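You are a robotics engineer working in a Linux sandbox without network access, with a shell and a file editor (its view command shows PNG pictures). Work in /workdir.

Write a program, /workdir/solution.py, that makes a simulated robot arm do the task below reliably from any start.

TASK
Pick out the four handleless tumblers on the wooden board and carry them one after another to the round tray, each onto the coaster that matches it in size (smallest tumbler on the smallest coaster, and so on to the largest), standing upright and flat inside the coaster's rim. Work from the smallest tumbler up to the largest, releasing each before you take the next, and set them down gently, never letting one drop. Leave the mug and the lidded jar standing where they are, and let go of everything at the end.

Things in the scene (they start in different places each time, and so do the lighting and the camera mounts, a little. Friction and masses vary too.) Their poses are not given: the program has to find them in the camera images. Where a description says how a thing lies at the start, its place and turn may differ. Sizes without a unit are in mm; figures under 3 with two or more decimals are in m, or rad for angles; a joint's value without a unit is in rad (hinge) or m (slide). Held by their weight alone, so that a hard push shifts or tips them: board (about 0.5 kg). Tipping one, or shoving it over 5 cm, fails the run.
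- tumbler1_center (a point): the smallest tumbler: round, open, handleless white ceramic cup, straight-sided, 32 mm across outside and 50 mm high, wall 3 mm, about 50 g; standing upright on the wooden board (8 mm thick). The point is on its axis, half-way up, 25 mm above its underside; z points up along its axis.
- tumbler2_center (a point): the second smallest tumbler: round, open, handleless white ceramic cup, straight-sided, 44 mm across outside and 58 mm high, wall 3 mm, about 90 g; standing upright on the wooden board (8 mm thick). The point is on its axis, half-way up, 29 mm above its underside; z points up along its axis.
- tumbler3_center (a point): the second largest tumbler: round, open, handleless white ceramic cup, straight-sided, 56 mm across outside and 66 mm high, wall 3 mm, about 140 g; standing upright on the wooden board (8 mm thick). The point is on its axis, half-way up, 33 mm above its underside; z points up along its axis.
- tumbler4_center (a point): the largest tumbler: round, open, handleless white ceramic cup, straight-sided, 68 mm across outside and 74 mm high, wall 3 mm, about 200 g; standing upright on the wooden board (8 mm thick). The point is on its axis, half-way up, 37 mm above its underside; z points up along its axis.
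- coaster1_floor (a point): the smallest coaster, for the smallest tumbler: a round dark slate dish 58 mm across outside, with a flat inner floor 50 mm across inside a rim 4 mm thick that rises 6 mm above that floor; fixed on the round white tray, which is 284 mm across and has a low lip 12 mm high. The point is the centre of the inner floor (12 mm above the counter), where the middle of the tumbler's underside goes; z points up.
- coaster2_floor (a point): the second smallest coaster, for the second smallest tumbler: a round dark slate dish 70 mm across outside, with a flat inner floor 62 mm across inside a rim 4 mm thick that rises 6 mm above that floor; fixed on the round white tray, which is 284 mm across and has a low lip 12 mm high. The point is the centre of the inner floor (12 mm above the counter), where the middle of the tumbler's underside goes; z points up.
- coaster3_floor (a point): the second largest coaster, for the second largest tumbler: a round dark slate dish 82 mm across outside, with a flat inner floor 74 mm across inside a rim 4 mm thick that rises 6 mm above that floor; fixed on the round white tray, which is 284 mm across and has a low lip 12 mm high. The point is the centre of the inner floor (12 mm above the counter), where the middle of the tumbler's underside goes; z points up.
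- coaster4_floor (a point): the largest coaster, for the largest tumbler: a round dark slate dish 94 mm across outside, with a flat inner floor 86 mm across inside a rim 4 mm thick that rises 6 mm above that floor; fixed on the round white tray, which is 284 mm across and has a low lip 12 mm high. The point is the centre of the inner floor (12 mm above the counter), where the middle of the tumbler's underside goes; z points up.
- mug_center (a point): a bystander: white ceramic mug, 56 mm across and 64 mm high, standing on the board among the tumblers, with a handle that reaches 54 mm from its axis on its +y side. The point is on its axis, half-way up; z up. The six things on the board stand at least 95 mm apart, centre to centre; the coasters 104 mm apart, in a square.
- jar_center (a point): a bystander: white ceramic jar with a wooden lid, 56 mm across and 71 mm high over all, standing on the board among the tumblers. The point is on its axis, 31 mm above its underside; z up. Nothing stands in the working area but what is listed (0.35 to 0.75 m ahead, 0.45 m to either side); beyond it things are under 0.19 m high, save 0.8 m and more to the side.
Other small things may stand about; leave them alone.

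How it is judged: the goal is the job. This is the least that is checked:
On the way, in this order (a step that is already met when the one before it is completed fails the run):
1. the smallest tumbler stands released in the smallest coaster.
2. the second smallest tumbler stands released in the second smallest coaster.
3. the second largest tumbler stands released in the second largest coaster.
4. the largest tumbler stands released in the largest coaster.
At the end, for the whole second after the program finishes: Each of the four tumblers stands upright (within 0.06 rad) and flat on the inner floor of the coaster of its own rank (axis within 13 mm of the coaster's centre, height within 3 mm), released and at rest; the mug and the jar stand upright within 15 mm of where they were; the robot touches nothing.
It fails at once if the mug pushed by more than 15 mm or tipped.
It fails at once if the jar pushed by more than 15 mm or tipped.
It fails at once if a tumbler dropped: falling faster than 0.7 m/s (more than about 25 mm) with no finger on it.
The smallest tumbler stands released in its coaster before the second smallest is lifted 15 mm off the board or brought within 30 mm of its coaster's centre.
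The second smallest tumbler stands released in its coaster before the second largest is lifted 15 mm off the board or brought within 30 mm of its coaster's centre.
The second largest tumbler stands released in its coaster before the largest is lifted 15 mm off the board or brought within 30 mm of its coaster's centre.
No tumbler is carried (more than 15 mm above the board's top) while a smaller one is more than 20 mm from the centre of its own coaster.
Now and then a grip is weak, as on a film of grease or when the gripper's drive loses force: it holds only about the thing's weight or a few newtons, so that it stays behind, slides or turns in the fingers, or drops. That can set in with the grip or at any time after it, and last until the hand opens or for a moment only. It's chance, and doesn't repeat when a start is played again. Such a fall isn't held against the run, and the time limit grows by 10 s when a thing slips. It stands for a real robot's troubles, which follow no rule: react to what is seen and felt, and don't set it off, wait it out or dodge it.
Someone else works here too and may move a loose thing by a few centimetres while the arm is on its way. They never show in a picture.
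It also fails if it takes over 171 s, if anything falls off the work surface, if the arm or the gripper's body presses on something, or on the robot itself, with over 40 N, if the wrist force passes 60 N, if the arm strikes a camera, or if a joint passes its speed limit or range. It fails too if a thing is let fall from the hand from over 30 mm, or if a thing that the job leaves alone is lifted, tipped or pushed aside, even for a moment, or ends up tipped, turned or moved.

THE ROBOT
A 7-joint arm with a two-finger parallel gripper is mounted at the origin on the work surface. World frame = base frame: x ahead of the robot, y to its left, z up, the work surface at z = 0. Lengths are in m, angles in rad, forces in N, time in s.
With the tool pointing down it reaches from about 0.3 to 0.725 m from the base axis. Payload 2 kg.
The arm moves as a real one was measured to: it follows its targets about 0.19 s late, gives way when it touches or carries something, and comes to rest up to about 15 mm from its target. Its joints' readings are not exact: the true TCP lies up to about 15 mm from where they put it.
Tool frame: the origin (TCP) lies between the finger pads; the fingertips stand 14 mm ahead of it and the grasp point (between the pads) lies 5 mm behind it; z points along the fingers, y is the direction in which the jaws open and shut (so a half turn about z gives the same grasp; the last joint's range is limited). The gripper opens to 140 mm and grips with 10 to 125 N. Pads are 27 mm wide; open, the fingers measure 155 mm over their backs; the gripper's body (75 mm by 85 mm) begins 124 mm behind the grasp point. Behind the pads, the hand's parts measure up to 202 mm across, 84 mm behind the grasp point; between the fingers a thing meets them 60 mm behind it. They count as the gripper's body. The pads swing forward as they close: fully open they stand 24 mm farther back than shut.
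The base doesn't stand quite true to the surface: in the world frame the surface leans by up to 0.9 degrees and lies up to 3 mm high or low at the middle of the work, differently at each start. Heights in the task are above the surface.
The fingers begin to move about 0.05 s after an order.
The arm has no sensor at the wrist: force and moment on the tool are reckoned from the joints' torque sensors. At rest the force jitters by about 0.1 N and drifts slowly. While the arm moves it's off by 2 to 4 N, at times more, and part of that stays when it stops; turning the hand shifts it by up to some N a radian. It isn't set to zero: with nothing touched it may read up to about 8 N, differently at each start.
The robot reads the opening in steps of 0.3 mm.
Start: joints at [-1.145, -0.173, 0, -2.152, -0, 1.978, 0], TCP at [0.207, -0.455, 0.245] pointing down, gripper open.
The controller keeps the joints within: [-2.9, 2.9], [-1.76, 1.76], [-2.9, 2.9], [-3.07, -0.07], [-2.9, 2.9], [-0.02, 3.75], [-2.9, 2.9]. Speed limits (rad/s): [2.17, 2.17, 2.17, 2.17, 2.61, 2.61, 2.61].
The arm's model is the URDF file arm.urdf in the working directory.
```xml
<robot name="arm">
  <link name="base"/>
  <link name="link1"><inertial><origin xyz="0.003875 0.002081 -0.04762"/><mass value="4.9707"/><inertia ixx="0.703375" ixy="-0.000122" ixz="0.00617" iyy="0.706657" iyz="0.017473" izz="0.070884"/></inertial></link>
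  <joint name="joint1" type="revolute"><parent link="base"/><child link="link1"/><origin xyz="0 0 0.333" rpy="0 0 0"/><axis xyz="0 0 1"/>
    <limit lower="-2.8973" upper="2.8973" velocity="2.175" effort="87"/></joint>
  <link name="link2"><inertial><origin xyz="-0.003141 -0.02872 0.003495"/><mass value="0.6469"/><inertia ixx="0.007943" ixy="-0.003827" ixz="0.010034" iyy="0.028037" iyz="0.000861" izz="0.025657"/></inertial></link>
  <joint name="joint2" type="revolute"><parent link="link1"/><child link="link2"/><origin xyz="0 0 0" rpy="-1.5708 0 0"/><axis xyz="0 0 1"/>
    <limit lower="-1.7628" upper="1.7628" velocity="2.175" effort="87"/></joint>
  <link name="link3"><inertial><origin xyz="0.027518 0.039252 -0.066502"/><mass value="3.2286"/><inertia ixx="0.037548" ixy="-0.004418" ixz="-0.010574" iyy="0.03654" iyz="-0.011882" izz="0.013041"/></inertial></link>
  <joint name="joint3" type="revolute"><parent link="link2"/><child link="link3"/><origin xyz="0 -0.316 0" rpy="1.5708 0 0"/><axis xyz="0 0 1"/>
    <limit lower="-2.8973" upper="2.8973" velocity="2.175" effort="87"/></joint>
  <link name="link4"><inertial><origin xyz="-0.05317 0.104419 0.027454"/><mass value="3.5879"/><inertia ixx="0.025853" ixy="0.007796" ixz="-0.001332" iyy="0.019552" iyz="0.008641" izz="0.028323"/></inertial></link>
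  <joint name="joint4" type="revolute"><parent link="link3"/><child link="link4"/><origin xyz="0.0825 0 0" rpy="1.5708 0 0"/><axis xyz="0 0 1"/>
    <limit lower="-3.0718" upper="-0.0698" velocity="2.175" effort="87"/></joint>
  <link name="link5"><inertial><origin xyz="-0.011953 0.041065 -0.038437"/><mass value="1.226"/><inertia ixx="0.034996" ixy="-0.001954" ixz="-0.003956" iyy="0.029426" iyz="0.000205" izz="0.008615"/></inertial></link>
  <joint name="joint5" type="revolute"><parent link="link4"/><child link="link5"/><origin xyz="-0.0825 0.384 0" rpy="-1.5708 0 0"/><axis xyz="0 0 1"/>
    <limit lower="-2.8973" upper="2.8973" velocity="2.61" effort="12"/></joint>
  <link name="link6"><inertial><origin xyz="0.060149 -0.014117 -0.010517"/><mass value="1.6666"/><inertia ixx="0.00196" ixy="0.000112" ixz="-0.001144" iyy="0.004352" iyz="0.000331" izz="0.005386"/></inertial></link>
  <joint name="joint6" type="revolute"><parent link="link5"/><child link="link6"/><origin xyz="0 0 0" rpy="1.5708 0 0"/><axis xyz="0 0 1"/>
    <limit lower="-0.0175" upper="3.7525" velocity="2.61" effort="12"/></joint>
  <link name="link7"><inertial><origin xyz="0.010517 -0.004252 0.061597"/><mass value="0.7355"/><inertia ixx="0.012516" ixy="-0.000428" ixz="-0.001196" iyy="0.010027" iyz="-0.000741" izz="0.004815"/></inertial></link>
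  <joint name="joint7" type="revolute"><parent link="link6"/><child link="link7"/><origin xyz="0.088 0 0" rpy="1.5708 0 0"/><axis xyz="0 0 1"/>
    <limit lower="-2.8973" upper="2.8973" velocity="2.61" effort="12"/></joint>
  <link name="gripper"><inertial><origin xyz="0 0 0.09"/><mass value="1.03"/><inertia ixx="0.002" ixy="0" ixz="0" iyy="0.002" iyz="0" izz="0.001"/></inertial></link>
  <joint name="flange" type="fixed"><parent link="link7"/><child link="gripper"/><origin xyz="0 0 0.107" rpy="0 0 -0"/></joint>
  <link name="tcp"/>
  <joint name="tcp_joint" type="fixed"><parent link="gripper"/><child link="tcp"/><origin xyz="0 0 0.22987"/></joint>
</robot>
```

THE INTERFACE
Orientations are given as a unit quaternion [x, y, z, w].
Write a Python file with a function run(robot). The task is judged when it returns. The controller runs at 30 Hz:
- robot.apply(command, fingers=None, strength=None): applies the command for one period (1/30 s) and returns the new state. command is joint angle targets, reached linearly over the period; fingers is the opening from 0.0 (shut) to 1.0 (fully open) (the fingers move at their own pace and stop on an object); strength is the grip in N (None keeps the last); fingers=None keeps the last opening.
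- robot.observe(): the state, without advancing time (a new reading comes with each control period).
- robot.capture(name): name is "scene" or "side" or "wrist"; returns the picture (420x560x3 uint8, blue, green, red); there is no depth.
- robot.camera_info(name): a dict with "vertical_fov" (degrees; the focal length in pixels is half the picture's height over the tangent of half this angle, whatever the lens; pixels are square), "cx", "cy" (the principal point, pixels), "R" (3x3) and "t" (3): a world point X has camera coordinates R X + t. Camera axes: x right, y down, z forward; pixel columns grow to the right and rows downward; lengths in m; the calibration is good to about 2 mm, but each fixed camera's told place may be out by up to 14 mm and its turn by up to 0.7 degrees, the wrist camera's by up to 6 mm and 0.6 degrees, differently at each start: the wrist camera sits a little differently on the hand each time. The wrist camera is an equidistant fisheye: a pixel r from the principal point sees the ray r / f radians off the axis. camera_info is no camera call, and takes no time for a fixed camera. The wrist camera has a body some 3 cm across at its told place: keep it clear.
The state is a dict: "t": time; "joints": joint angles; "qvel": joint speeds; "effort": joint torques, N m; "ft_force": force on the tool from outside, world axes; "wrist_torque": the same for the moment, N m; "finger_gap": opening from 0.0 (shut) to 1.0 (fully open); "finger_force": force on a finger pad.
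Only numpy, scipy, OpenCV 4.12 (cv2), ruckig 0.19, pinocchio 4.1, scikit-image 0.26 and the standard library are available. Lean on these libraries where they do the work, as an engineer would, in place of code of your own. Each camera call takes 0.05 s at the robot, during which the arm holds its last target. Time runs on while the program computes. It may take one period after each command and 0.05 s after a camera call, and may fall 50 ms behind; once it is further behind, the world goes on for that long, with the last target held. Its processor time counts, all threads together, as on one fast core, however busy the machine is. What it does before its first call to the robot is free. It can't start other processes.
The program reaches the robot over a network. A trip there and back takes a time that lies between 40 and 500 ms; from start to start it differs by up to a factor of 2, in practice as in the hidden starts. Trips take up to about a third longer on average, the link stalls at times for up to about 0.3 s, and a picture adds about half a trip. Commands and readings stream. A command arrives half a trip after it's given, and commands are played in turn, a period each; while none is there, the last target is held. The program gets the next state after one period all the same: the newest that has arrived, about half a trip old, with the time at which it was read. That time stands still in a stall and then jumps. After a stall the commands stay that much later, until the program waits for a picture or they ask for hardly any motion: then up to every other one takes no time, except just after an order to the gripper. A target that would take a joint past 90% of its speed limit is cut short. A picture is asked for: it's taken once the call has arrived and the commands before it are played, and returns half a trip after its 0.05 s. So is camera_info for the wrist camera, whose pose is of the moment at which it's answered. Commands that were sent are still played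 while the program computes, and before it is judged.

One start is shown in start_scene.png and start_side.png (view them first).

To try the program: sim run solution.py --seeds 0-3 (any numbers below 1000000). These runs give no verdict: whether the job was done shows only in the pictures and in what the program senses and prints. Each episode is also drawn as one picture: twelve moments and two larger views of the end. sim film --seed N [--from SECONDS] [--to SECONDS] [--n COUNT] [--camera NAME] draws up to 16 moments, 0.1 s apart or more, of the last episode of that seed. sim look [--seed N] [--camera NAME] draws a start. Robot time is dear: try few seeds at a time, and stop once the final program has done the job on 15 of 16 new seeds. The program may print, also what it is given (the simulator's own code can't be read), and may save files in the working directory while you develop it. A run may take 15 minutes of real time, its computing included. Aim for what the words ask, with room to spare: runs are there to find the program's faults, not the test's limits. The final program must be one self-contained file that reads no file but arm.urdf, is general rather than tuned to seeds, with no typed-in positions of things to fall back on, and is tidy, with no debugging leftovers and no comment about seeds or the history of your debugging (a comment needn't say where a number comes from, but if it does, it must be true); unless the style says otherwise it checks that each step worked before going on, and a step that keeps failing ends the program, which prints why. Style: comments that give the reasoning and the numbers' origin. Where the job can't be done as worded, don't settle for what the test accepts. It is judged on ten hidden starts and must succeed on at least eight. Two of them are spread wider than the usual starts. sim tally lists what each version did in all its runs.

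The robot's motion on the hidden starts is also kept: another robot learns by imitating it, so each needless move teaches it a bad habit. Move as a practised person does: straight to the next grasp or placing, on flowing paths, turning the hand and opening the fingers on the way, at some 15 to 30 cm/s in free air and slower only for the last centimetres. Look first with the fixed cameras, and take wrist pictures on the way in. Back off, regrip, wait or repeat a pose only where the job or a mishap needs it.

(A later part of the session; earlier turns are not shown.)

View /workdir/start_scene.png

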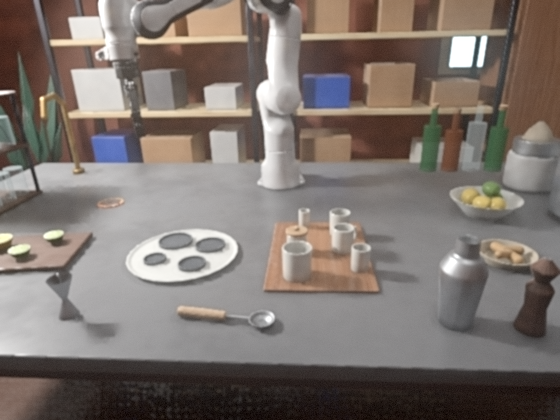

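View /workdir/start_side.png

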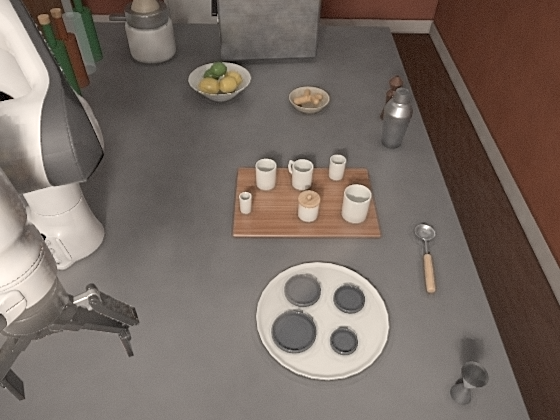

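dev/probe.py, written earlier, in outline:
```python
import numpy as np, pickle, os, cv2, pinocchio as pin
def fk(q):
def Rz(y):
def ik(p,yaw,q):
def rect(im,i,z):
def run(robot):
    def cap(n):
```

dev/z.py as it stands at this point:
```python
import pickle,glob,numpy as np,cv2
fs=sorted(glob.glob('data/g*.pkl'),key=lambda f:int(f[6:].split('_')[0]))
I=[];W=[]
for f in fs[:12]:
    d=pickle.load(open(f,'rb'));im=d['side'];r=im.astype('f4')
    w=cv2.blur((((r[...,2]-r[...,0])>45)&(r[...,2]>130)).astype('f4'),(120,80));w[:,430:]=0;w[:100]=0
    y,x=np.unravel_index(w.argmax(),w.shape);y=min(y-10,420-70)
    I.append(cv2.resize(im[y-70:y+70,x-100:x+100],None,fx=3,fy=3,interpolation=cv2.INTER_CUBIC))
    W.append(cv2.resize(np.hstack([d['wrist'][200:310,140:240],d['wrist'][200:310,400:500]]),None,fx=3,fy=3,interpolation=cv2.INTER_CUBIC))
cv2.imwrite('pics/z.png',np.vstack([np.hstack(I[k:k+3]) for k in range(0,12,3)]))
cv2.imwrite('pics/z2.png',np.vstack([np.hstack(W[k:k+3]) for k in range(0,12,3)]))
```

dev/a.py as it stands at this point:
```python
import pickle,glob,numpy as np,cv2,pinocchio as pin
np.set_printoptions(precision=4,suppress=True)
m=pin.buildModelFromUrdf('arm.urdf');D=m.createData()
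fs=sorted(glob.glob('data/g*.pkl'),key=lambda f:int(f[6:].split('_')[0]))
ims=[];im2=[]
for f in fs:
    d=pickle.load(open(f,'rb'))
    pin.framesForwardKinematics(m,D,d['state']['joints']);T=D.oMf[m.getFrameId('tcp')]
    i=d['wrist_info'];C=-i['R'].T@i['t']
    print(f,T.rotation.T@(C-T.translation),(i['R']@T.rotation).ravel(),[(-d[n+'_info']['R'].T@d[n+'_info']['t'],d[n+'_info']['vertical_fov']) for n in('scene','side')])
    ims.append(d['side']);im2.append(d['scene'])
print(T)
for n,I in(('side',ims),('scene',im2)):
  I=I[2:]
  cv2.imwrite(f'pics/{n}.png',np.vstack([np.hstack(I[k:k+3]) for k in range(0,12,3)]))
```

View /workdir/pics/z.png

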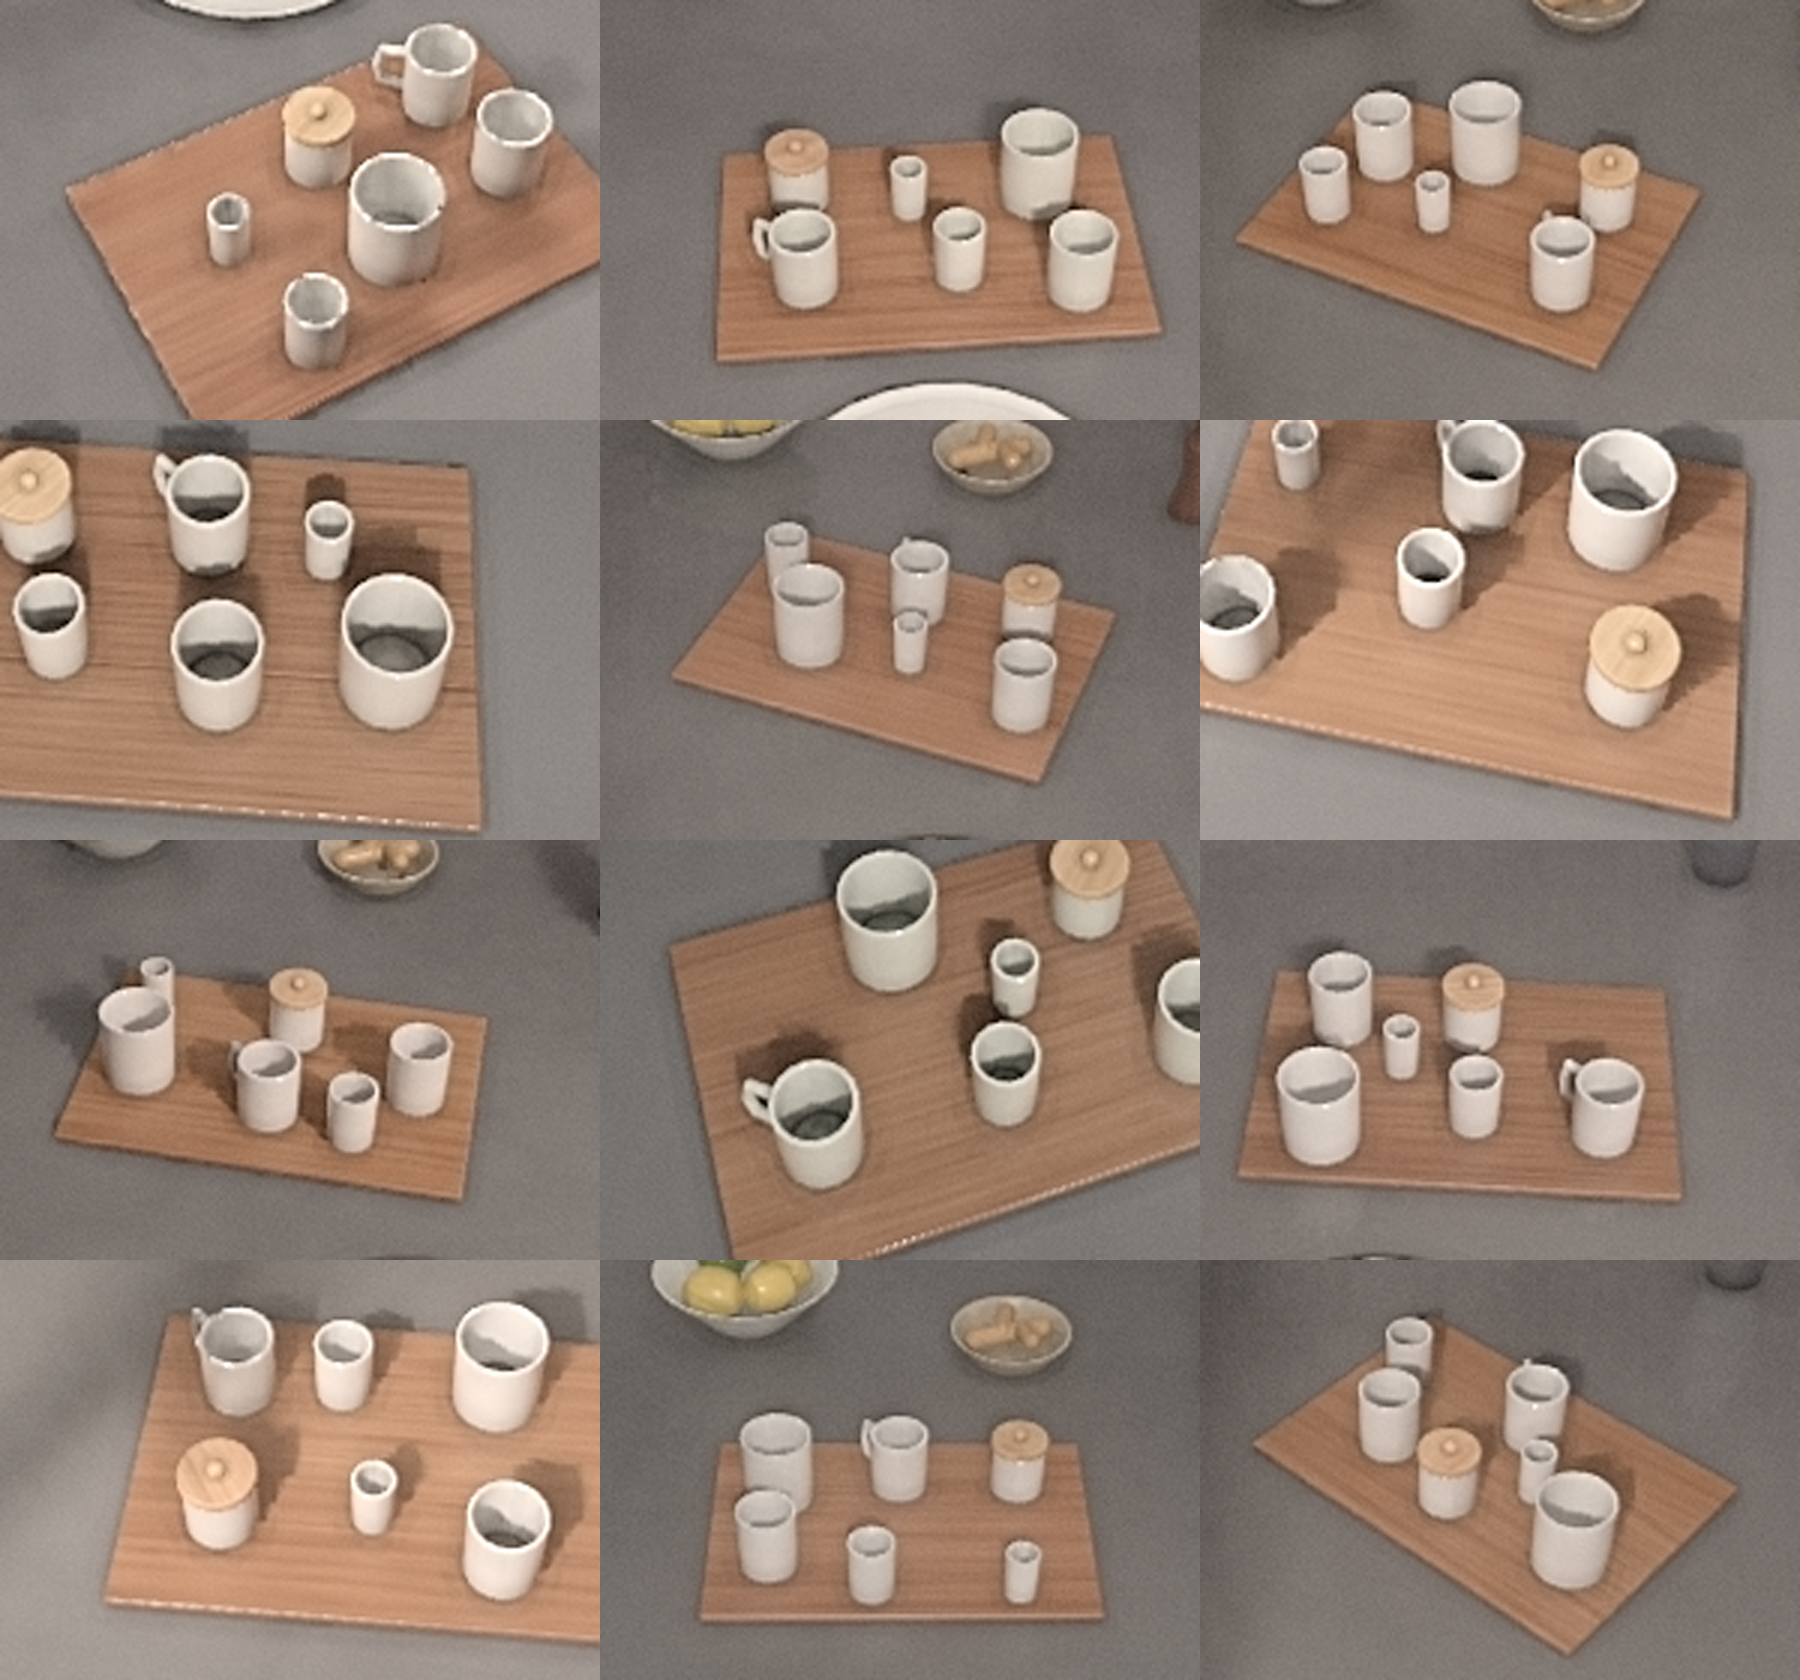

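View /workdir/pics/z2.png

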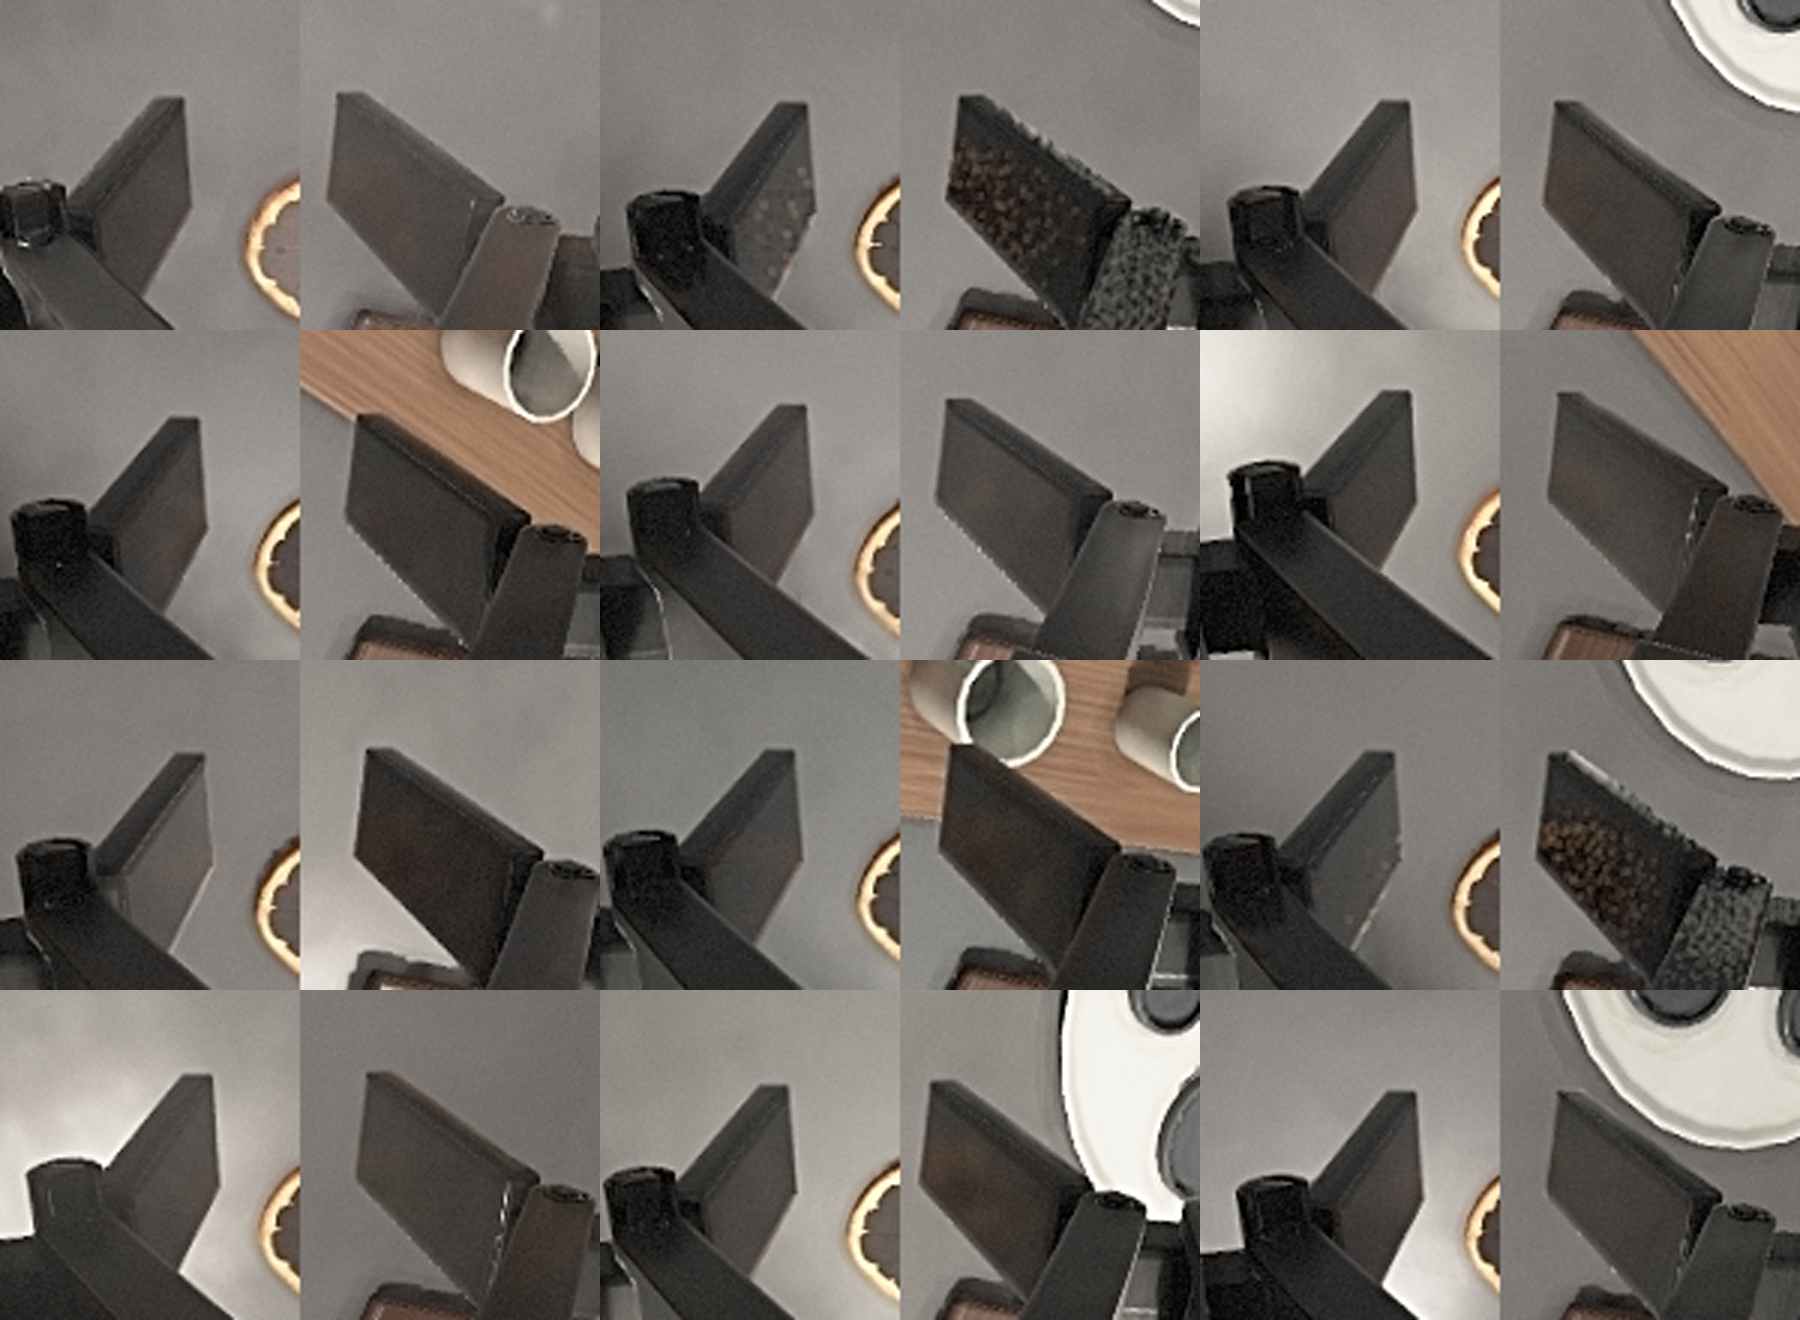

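```bash
cd /workdir; cat > dev/p1_head.py <<'E'
"""Carry four tumblers, smallest first, from the board onto their coasters.

The side camera gives the layout to a couple of centimetres. That is too coarse for
the 9 mm of play in a coaster, so each grasp and each placing is aimed from one wrist
picture taken on the way in. The tumbler and its coaster are measured in the same
picture, so the errors of the joint readings and of the camera mount drop out.

Positions are in metres, in the frame that the joint readings define. A hand pose is
(x, y, z, yaw) of the TCP with the tool pointing down.
"""
import itertools
from dataclasses import dataclass, field

import cv2
import numpy as np
import pinocchio as pin
import ruckig
from scipy.optimize import least_squares
from scipy.spatial.transform import Rotation

cv2.setNumThreads(1)  # the processor time of all threads counts

# ---- Sizes, from the task description ----
TUMBLERS = [(0.016, 0.050), (0.022, 0.058), (0.028, 0.066), (0.034, 0.074)]  # radius, height
MASSES = [0.05, 0.09, 0.14, 0.20]
MUG, JAR = (0.028, 0.064), (0.028, 0.071)
WALL = 0.003
HANDLE_REACH = 0.054
BOARD_TOP = 0.008
COASTER_RADII = [0.029, 0.035, 0.041, 0.047]
COASTER_FLOOR, COASTER_TOP = 0.012, 0.018
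COASTER_PLAY = 0.009  # inner floor's radius less the tumbler's
COASTER_RING = 0.104 / np.sqrt(2)  # from the middle of their square
TRAY_RADIUS, TRAY_LIP = 0.142, 0.012
WORK_CENTRE, WORK_HALF = np.array([0.55, 0.0]), np.array([0.26, 0.50])  # with a margin
MAX_GAP = 0.140
PAD_HALF_WIDTH, PAD_THICKNESS = 0.0135, 0.0075
DT = 1 / 30

# ---- Sizes read off the pictures ----
PAD_LENGTH = 0.065
LID_TOP = 0.062  # the jar's lid without its knob
HANDLE_TOP = 0.052

UP = np.array([0.0, 0.0, 1.0])


class Failure(Exception):
    """A step cannot be done; the message says why."""


def unit(angles):
    """Horizontal unit vectors at the given angles."""
    angles = np.asarray(angles, float)
    return np.stack([np.cos(angles), np.sin(angles), np.zeros_like(angles)], -1)


def around(count):
    return np.arange(count) * 2 * np.pi / count


def tip_ahead(gap):
    """How far the fingertips stand ahead of the TCP at an opening.

    The pads swing on an arc: 14 mm ahead when shut and 24 mm farther back when fully
    open. A 100 mm link that starts 0.049 rad inward of straight gives just that.
    """
    return 0.014 - 0.1 * (np.cos(0.049) - np.sqrt(1 - (gap / 0.2 - 0.049) ** 2))


@dataclass(eq=False)
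class Vessel:
    name: str
    radius: float
    height: float
    base: np.ndarray = None  # the middle of its underside
    seen: bool = False  # in the latest picture
    # How much the pictures so far speak for a handle in each of 36 directions.
    handle_votes: np.ndarray = field(default_factory=lambda: np.zeros(36))

    @property
    def lidded(self):
        return self.name == "jar"

    @property
    def rim_height(self):
        return LID_TOP if self.lidded else self.height


@dataclass
class Tray:
    centre: np.ndarray  # on the counter
    angles: np.ndarray  # where each coaster lies as seen from the centre, smallest first
    lean: np.ndarray = field(default_factory=lambda: np.eye(3))

    def floor(self, rank):
        return self.centre + self.lean @ (COASTER_RING * unit(self.angles[rank]) + COASTER_FLOOR * UP)

E
cat > dev/p2_vision.py <<'E'

# =============================== Pictures ===============================

class View:
    """A picture with its camera; `rotation` and `eye` take camera axes to the world."""

    def __init__(self, image, info, rotation=None, eye=None):
        self.fisheye = rotation is not None  # only the wrist camera brings its own pose
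        self.rotation = rotation if self.fisheye else info["R"].T
        self.eye = eye if self.fisheye else -info["R"].T @ info["t"]
        self.focal = image.shape[0] / 2 / np.tan(np.radians(info["vertical_fov"]) / 2)
        self.principal = np.array([info["cx"], info["cy"]])
        blue, green, red = cv2.split(cv2.GaussianBlur(image.astype(np.float32), (0, 0), 0.7))
        # Wood is dark in blue and white ceramic bright. Its logarithm makes contrasts
        # independent of the lighting.
        self.white = cv2.log(blue + 20)
        self.light = cv2.log(green + 20)
        self.wood = (red - blue) / (red + blue + 20)
        self.clear = np.ones(blue.shape, np.float32)  # 0 where something known is in the way

    def project(self, points):
        p = (points - self.eye) @ self.rotation
        if self.fisheye:
            off_axis = np.hypot(p[..., 0], p[..., 1]) + 1e-9
            scale = np.arctan2(off_axis, p[..., 2]) / off_axis
        else:
            scale = 1 / p[..., 2]
        return self.principal + self.focal * p[..., :2] * scale[..., None]

    def sample(self, channel, pixels):
        border = cv2.BORDER_CONSTANT if channel is self.clear else cv2.BORDER_REPLICATE
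        return cv2.remap(channel, pixels.astype(np.float32), None, cv2.INTER_LINEAR, borderMode=border)

    def hide(self, points):
        """Mark the picture as blocked by the convex body with these corners."""
        hull = cv2.convexHull(np.round(self.project(points)).astype(np.int32))
        cv2.fillConvexPoly(self.clear, hull, 0)

    def hide_cylinder(self, base, radius, height, axis=UP):
        ring = base + (radius + 0.003) * unit(around(16)) @ tilt_to(axis).T
        self.hide(np.vstack([ring, ring + height * axis]))

    def hide_hand(self, tcp, axes, gap):
        """Blank out pads, links and body with boxes drawn round them in test pictures."""
        def section(half_x, y0, y1, z):
            return [(x, y, z) for x in (-half_x, half_x) for y in (y0, y1)]

        inner, tip = gap / 2 - 0.001, tip_ahead(gap) + 0.001
        outer, root = inner + PAD_THICKNESS + 0.002, tip - PAD_LENGTH
        parts = [section(0.0145, inner, outer, tip) + section(0.0145, inner, outer, root),
                 section(0.021, inner, inner + 0.036, root) + section(0.021, 0.0, inner + 0.055, root - 0.055)
                 + section(0.021, 0.0, inner + 0.055, -0.17),
                 section(0.040, 0.0, 0.07, -0.135) + section(0.040, 0.0, 0.07, -0.2)]
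        for part, side in itertools.product(parts, (-1, 1)):
            self.hide(tcp + np.array(part) * (1, side, 1) @ axes.T)


def tilt_to(axis):
    """The smallest rotation that takes the vertical to `axis`."""
    normal = np.cross(UP, axis)
    return pin.exp3(normal * np.arctan2(np.linalg.norm(normal), axis[2]) / (np.linalg.norm(normal) + 1e-12))


class Search:
    """Scores circles centred on every node of a horizontal grid.

    The picture is redrawn as seen from straight above at the circle's height. There
    the circle has its true size everywhere, so shifted copies test all nodes at once.
    """
    STRIDE = 2  # nodes lie two pixels apart

    def __init__(self, view, centre, half, pixel=0.001, margin=0.060):
        self.view, self.pixel = view, pixel
        self.pad = int(margin / pixel)
        # The projection is smooth: do it on every eighth pixel and interpolate.
        cells = np.ceil((np.broadcast_to(half, 2) + margin) / pixel / 4).astype(int)
        self.size = 8 * cells
        self.coarse = np.stack(np.meshgrid(
            *[c + (np.arange(n + 2) - (n + 1) / 2) * 8 * pixel for c, n in zip(centre, cells)], indexing="ij"), -1)
        self.nodes = self._shifted(self._fine(self.coarse), (0, 0))

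    def _fine(self, coarse):
        return cv2.resize(coarse.astype(np.float32), None, fx=8, fy=8)[8:-8, 8:-8]

    def _shifted(self, plane, offset):
        i, j = self.pad + np.round(np.array(offset[:2]) / self.pixel).astype(int)
        rows, cols = self.size - 2 * self.pad
        return plane[i:i + rows:self.STRIDE, j:j + cols:self.STRIDE]

    def _planes(self, channel, z):
        pixels = self._fine(self.view.project(np.dstack([self.coarse, np.full(self.coarse.shape[:2], z)])))
        return self.view.sample(channel, pixels), self.view.sample(self.view.clear, pixels)

    def level(self, channel, z):
        plane, clear = self._planes(channel, z)
        return self._shifted(plane * clear, (0, 0))

    def circle(self, channel, z, angles, profile, contrast):
        """The share of the circle that shows the profile, and the share that is in view.

        `profile` lists (radius, weight). Each direction counts for -1 to 1 at most, so
        one strong edge cannot stand in for the rest of the circle.
        """
        plane, clear = self._planes(channel, z)
        plane /= contrast
        score, in_view = np.zeros((2,) + self.nodes.shape[:2], np.float32)
        for direction in unit(angles):
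            response = sum(weight * self._shifted(plane, r * direction) for r, weight in profile)
            open_to_view = self._shifted(clear, profile[0][0] * direction)
            score += np.clip(response, -1, 1) * open_to_view
            in_view += open_to_view
        return score / len(angles), in_view / len(angles)

    def peaks(self, score, count, apart=0.02):
        """The best nodes as (score, xy), no two of them close together."""
        score, found = score.copy(), []
        reach = int(apart / self.pixel / self.STRIDE)
        for _ in range(count):
            i, j = np.unravel_index(score.argmax(), score.shape)
            found.append((float(score[i, j]), self.nodes[i, j].astype(float)))
            score[max(i - reach, 0):i + reach + 1, max(j - reach, 0):j + reach + 1] = -np.inf
        return found

    def at(self, score, xy):
        distance = np.abs(self.nodes - np.float32(xy[:2])).sum(-1)
        return float(score.flat[distance.argmin()])


def step(radius, width):
    """Profile of a disc that is brighter than its surroundings."""
    return [(radius - width, 1.0), (radius + width, -1.0)]


def ridge(radius, width):
    """Profile of a cup's bright rim."""
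    middle = radius - WALL / 2
    return [(middle, 1.0), (middle - width, -0.5), (middle + width, -0.5)]


@dataclass
class Curve:
    """Points of a model's edge, and for each a point just along the edge and just outside."""
    points: np.ndarray
    along: np.ndarray
    outward: np.ndarray
    channel: np.ndarray
    kind: str  # "bright" or "dark" inside, or "rim"


def circle_curve(centre, radius, angles, channel, kind, lean=np.eye(3)):
    outward = unit(angles) @ lean.T
    return Curve(centre + radius * outward, unit(angles + np.pi / 2) @ lean.T, outward, channel, kind)


def find_edge(view, curve, reach):
    """Look across the curve in the picture: edge pixels, their normals and weights."""
    pixels = view.project(curve.points)
    tangent = view.project(curve.points + 1e-3 * curve.along) - pixels
    normal = tangent[:, ::-1] * (1, -1) / np.linalg.norm(tangent, axis=1, keepdims=True)
    across = ((view.project(curve.points + 1e-3 * curve.outward) - pixels) * normal).sum(1)
    normal *= np.where(across < 0, -1, 1)[:, None]
    offsets = np.arange(-reach, reach + 0.01, 0.25)

    def profile(shift, channel=curve.channel):
        return view.sample(channel, pixels[:, None] + (offsets + shift)[..., None] * normal[:, None])

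    if curve.kind == "rim":
        # The wall's two edges together; the root lets the weaker one have its say.
        half = np.maximum(np.abs(across) * WALL * 500, 1.0)[:, None]
        rise, fall = profile(-half + 1) - profile(-half - 1), profile(half - 1) - profile(half + 1)
        response = (np.sqrt(np.maximum(rise, 0)) + np.sqrt(np.maximum(fall, 0))) ** 2 / 4
    else:
        response = (profile(-1.0) - profile(1.0)) * (1 if curve.kind == "bright" else -1)
    best = (response * (1 - 0.4 * (offsets / reach) ** 2)).argmax(1)
    rows = np.arange(len(best))
    # A step of 10% in brightness is several times the noise and counts in full.
    weight = np.clip((response[rows, best] - 0.02) / 0.08, 0, 1) * (np.abs(offsets[best]) < reach)
    in_view = profile(0.0, view.clear)[rows, best] > 0.99
    return pixels + offsets[best, None] * normal, normal, weight * in_view, in_view


def fit_edges(view, model, spread, reaches=(5, 2.5, 2)):
    """Move a model, curves = model(change), onto the edges in the picture.

    `spread` is how far each parameter may be expected to change. Returns the change and,
    for each curve, which of its points lie on an edge and which are in view.
    """
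    spread = np.asarray(spread, float)
    x = np.zeros(len(spread))
    for reach in reaches:
        curves = model(x * spread)
        edges = [find_edge(view, curve, reach) for curve in curves]
        target, normal, weight, in_view = (np.concatenate(part) for part in zip(*edges))

        def misfit(x):
            pixels = view.project(np.vstack([curve.points for curve in model(x * spread)]))
            return ((pixels - target) * normal).sum(1)

        # The changes are small, so the model is linearised once for each search.
        start, error = x.copy(), misfit(x)
        slope = np.stack([(misfit(x + 0.01 * e) - error) / 0.01 for e in np.eye(len(x))], 1)
        jacobian = np.vstack([slope * weight[:, None], 0.5 * np.eye(len(x))])
        offset = np.r_[(error - slope @ start) * weight, np.zeros(len(x))]
        x = least_squares(lambda x: jacobian @ x + offset, x, lambda x: jacobian.copy(),
                          loss="cauchy", f_scale=reach / 3, xtol=1e-3, ftol=1e-4).x
    on_edge = (np.abs(misfit(x)) < 1.5) & (weight > 0.3)
    cuts = np.cumsum([len(curve.points) for curve in curves])[:-1]
    return x * spread, np.split(on_edge, cuts), np.split(in_view, cuts)


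def fit_mount(image, info, rotation, eye, gap):
    """Correct the wrist camera's place on the hand from where it sees the open pads.

    Works in the tool frame. A small turn of the camera looks like a shift and is taken
    as one, which is right for things at about the fingertips' distance.
    """
    view = View(image, info, rotation, eye)
    tip, curves = tip_ahead(gap), []
    for side in (-1, 1):
        inner, outer = side * gap / 2, side * (gap / 2 + PAD_THICKNESS)
        near, far = -PAD_HALF_WIDTH, PAD_HALF_WIDTH
        outline = [((near, outer, tip - 0.045), (near, outer, tip), (-1, side, 0)),
                   ((near, outer, tip), (near, inner, tip), (-1, 0, 1)),
                   ((near, inner, tip), (far, inner, tip), (0, -side, 1)),
                   ((far, inner, tip), (far, inner, tip - 0.035), (1, -side, 0))]
        for (a, b, outward), count in zip(outline, (14, 6, 14, 12)):
            a, b = np.array(a), np.array(b)
            points = a + np.linspace(0.1, 0.9, count)[:, None] * (b - a)
            curves.append(Curve(points, (b - a) / np.linalg.norm(b - a), np.array(outward), view.light, "dark"))

    # The mount is out by up to 6 mm and 0.6 degrees: 8 mm at the pads.
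    shifts = np.array(list(itertools.product(np.arange(-0.009, 0.0091, 0.0015), repeat=2)))
    shifts = np.array([(x, y, z) for x, y in shifts for z in (-0.004, 0, 0.004)])[:, None]
    points = np.vstack([c.points for c in curves]) + shifts
    outward = 0.001 * np.vstack([np.broadcast_to(c.outward, c.points.shape) for c in curves])
    contrast = view.sample(view.light, view.project(points + outward)) \
        - view.sample(view.light, view.project(points - outward))
    coarse = shifts[np.clip(contrast, -0.15, 0.15).sum(1).argmax(), 0]

    def model(change):
        turn = pin.exp3(change[3] * UP)
        return [Curve(c.points @ turn.T + coarse + change[:3], c.along, c.outward, c.channel, c.kind) for c in curves]

    change, on_edge, _ = fit_edges(view, model, [0.004] * 3 + [0.005], (3, 2))
    turn = pin.exp3(change[3] * UP)
    return turn.T @ rotation, turn.T @ (eye - coarse - change[:3]), np.concatenate(on_edge).mean()


def survey_tray(view):
    """Find the tray and tell its coasters apart in a fixed camera's picture."""
    search = Search(view, WORK_CENTRE, WORK_HALF, pixel=0.003, margin=0.16)
    score, _ = search.circle(view.white, TRAY_LIP, around(32), step(TRAY_RADIUS, 0.009), 0.3)
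    (_, middle), = search.peaks(score, 1)

    search = Search(view, middle, 0.10)
    darkness = [-search.circle(view.light, COASTER_TOP - 0.004, around(20), step(r, 0.004), 0.6)[0]
                for r in COASTER_RADII]
    # Try every turn of the square and every order of the sizes on its corners.
    darkness = np.array([cv2.dilate(d, np.ones((5, 5), np.uint8)) for d in darkness])
    turns = around(120)
    cells = np.round((middle + COASTER_RING * unit(turns)[:, :2] - search.nodes[0, 0])
                     / (search.pixel * search.STRIDE)).astype(int)
    on_ring = darkness[:, cells[:, 0], cells[:, 1]]
    orders = np.array([(0,) + order for order in itertools.permutations((1, 2, 3))])
    corners = (np.arange(120)[:, None, None] + 30 * orders) % 120
    scores = on_ring[np.arange(4), corners].mean(-1)
    tray = Tray(np.r_[middle, 0.0], turns[corners.reshape(-1, 4)[scores.argmax()]])
    return fit_tray(view, tray, [0.01, 0.01, 1e-4, 0.1, 1e-4, 1e-4])[0], scores.max()


def fit_tray(view, tray, spread, reaches=(4, 2.5, 2)):
    """Fit the tray's lip and the four coasters as one body; returns it and its support."""
    lip, ring = around(72), around(36)

    def moved(change):
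        return Tray(tray.centre + change[:3], tray.angles + change[3], pin.exp3(np.r_[change[4:], 0]) @ tray.lean)

    def wall(centre, radius, angles, low, high, lean, channel, kind):
        # A low wall shows its foot on the side that faces the camera, else its top.
        curve = circle_curve(centre, radius, angles, channel, kind, lean)
        facing = ((view.eye - curve.points) * curve.outward).sum(1) > 0
        curve.points += np.where(facing, low, high)[:, None] * lean[:, 2]
        return curve

    def model(change):
        t = moved(change)
        return [wall(t.centre, TRAY_RADIUS - 0.0005, lip, TRAY_FOOT, TRAY_LIP, t.lean, view.light, "bright")] + [
            wall(t.floor(k), r, ring, COASTER_FOOT - COASTER_FLOOR, COASTER_TOP - COASTER_FLOOR, t.lean, view.light, "dark")
            for k, r in enumerate(COASTER_RADII)]

    change, on_edge, in_view = fit_edges(view, model, spread, reaches)
    return moved(change), np.concatenate(on_edge).sum() / max(np.concatenate(in_view).sum(), 50)


def locate_tray(view, tray, uncertainty):
    """Find the tray again in a wrist picture, within `uncertainty` of where it was."""
    search = Search(view, tray.centre, uncertainty, pixel=0.0012, margin=0.15)
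    best = (-np.inf, None)
    for z in tray.centre[2] + np.array([-0.012, 0, 0.012]):
        score = search.circle(view.light, z + TRAY_LIP, around(40), step(TRAY_RADIUS, 0.004), 0.3)[0]
        for k, r in enumerate(COASTER_RADII):
            nearby = Search(view, tray.floor(k), uncertainty, pixel=0.0012, margin=0.15)
            score -= 0.4 * nearby.circle(view.light, z + COASTER_TOP, around(16), step(r, 0.003), 0.4)[0]
        (value, xy), = search.peaks(score, 1)
        if value > best[0]:
            best = (value, np.r_[xy, z])
    return fit_tray(view, Tray(best[1], tray.angles, tray.lean), [0.005, 0.005, 0.008, 0.02, 0.012, 0.012], (6, 3, 2))


def assign(options):
    """Pick one (score, xy) for each vessel: the best set in which no two are too close."""
    chosen = np.indices([len(o) for o in options]).reshape(len(options), -1)
    total = sum(np.array([score for score, _ in o])[c] for o, c in zip(options, chosen))
    for a, b in itertools.combinations(range(len(options)), 2):
        xy_a, xy_b = (np.array([xy for _, xy in options[k]]) for k in (a, b))
        # They start 95 mm apart, and no two can stand much closer than 50 mm.
        distance = np.linalg.norm(xy_a[:, None] - xy_b, axis=-1)
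        total -= np.interp(distance, [0.045, 0.050, 0.085], [10, 0.3, 0])[chosen[a], chosen[b]]
    return chosen[:, total.argmax()]


def survey_vessels(view, vessels):
    """Find the board by its colour and the six things on it by their outlines."""
    search = Search(view, WORK_CENTRE, WORK_HALF, pixel=0.002, margin=0.0)
    wood = (search.level(view.wood, BOARD_TOP) > 0.13).astype(np.uint8)
    count, labels, stats, _ = cv2.connectedComponentsWithStats(cv2.morphologyEx(wood, cv2.MORPH_OPEN, np.ones((3, 3))))
    if count < 2:
        raise Failure("the board is not in the picture")
    board = search.nodes[labels == 1 + stats[1:, cv2.CC_STAT_AREA].argmax()]
    low, high = board.min(0), board.max(0)

    search = Search(view, (low + high) / 2, (high - low) / 2, pixel=0.0012, margin=0.045)
    facing = np.arctan2(*(view.eye[:2] - (low + high) / 2)[::-1])
    flanks, arc = facing + np.array([-1, 1]) * np.pi / 2, np.linspace(-1.2, 1.2, 7)
    options = []
    for v in vessels:
        edge, top = step(v.radius, 0.003), BOARD_TOP + v.rim_height
        score = 0.2 * search.circle(view.white, BOARD_TOP, facing + arc, edge, 0.25)[0]
        for share in (0.2, 0.5, 0.8):
            score += 0.1 * search.circle(view.white, BOARD_TOP + share * v.rim_height, flanks, edge, 0.25)[0]
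        lid = search.circle(view.wood, top, around(8), [(v.radius / 2, 1.0)], 0.15)[0]
        if v.lidded:
            score += 0.2 * search.circle(view.light, top, facing + np.pi + arc, edge, 0.2)[0]
            score += 0.3 * lid * search.circle(view.wood, top - 0.003, facing + arc, edge, 0.1)[0]
        else:
            score += 0.2 * search.circle(view.white, top, facing + np.pi + arc, edge, 0.25)[0]
            score += 0.3 * search.circle(view.white, top, around(16), ridge(v.radius, 0.004), 0.1)[0]
            score -= 0.3 * np.maximum(lid - 0.4, 0)
        options.append(search.peaks(score, 5))
    picks = [o[k] for o, k in zip(options, assign(options))]
    for v, (_, xy) in zip(vessels, picks):
        v.base = np.r_[xy, BOARD_TOP]
    return [score for score, _ in picks]

E
cat > dev/t1.py <<'E'
exec(open('dev/p1_head.py').read());TRAY_FOOT=0.0;COASTER_FOOT=0.008;exec(open('dev/p2_vision.py').read())
import pickle,glob,time,sys
np.set_printoptions(precision=2,suppress=True,linewidth=200)
sys.path.insert(0,'dev');from probe import fk
def mk(): return [Vessel('t%d'%(k+1),*s) for k,s in enumerate(TUMBLERS)]+[Vessel('mug',*MUG),Vessel('jar',*JAR)]
def circ(im,view,c,r,col,S=1):
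    cv2.polylines(im,[np.round(((view.project(c+r*unit(around(40)))+.5)*S-.5)*16).astype('i4')],True,col,1,cv2.LINE_AA,4)
COL=[(0,0,255),(0,200,0),(255,0,0),(255,0,255),(255,255,0),(0,255,255)]
if __name__=='__main__':
  fs=sorted(glob.glob('data/g*.pkl'),key=lambda f:int(f[6:].split('_')[0]));I=[];cam=sys.argv[1]
  for f in fs:
    d=pickle.load(open(f,'rb'));t0=time.process_time();v=View(d[cam],d[cam+'_info']);tray,ts=survey_tray(v);t1=time.process_time();V=mk();sc=survey_vessels(v,V);t2=time.process_time()
    p,R=fk(d['state']['joints']);i=d['wrist_info'];r0=R.T@i['R'].T;e0=R.T@(-i['R'].T@i['t']-p)
    r,e,ok=fit_mount(d['wrist'],i,r0,e0,.14)
    print(f,round(ts,2),np.array(sc),(e-e0)*1000,round(ok,2),np.array([t1-t0,t2-t1,time.process_time()-t2]))
    im=d[cam].copy()
    for k in range(4):circ(im,v,tray.floor(k),COASTER_RADII[k],COL[k])
    for x,c in zip(V,COL):circ(im,v,x.base+x.rim_height*UP,x.radius,c)
    I.append(im[80:,100:460])
  I.append(I[0]*0)
  cv2.imwrite('pics/z.png',np.vstack([np.hstack(I[k:k+5]) for k in range(0,15,5)]))
E
OMP_NUM_THREADS=1 python dev/t1.py side
```

View /workdir/pics/z.png

```text
data/g0_74167.pkl 0.98 [0.81 0.77 0.79 0.78 0.89 0.42] [-2.63 -5.65  2.9 ] 0.87 [0.02 0.07 0.01]
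data/g1_84199.pkl 0.93 [0.95 0.94 0.96 0.84 0.95 0.51] [-3.85  0.15  2.94] 0.8 [0.02 0.06 0.01]
data/g2_76759.pkl 0.94 [0.92 0.95 0.94 0.93 0.96 0.61] [-4.6   1.12  1.04] 0.82 [0.02 0.08 0.01]
data/g3_93060.pkl 0.96 [0.98 0.99 0.94 0.91 0.98 0.64] [ 0.12 -1.49  4.23] 0.87 [0.02 0.06 0.01]
data/g4_39715.pkl 0.84 [0.77 0.71 0.97 0.85 0.81 0.53] [ 1.09 -1.66 -2.86] 0.87 [0.02 0.07 0.01]
data/g5_82793.pkl 0.79 [0.99 0.91 0.9  0.93 0.9  0.53] [ 4.15  1.   -0.09] 0.86 [0.02 0.07 0.01]
data/g6_70954.pkl 0.91 [0.64 0.92 0.91 0.84 0.86 0.56] [-0.87 -0.25  6.21] 0.74 [0.02 0.07 0.01]
data/g7_27170.pkl 0.78 [0.92 0.97 0.93 1.   0.95 0.58] [-0.66 -3.03  3.24] 0.75 [0.02 0.07 0.01]
data/g8_54224.pkl 0.82 [0.98 0.96 0.94 0.98 0.9  0.51] [-1.54 -2.59  3.36] 0.74 [0.02 0.06 0.01]
data/g9_67661.pkl 0.84 [0.91 0.94 0.94 0.93 0.96 0.61] [0.27 1.82 3.42] 0.87 [0.02 0.06 0.01]
data/g10_92784.pkl 0.78 [0.92 0.91 0.8  0.8  0.77 0.71] [-3.49 -5.57 -1.53] 0.83 [0.02 0.06 0.01]
data/g11_3181.pkl 0.77 [0.67 0.76 0.9  0.88 0.89 0.64] [-4.9   1.93  0.1 ] 0.86 [0.02 0.09 0.01]
data/g12_64004.pkl 0.87 [0.95 0.96 0.82 0.94 0.96 0.6 ] [-0.07  2.59  4.48] 0.87 [0.02 0.07 0.01]
data/g13_19240.pkl 0.88 [0.96 0.9  0.89 0.93 0.98 0.57] [ 1.65 -1.76  5.65] 0.87 [0.02 0.06 0.01]
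```

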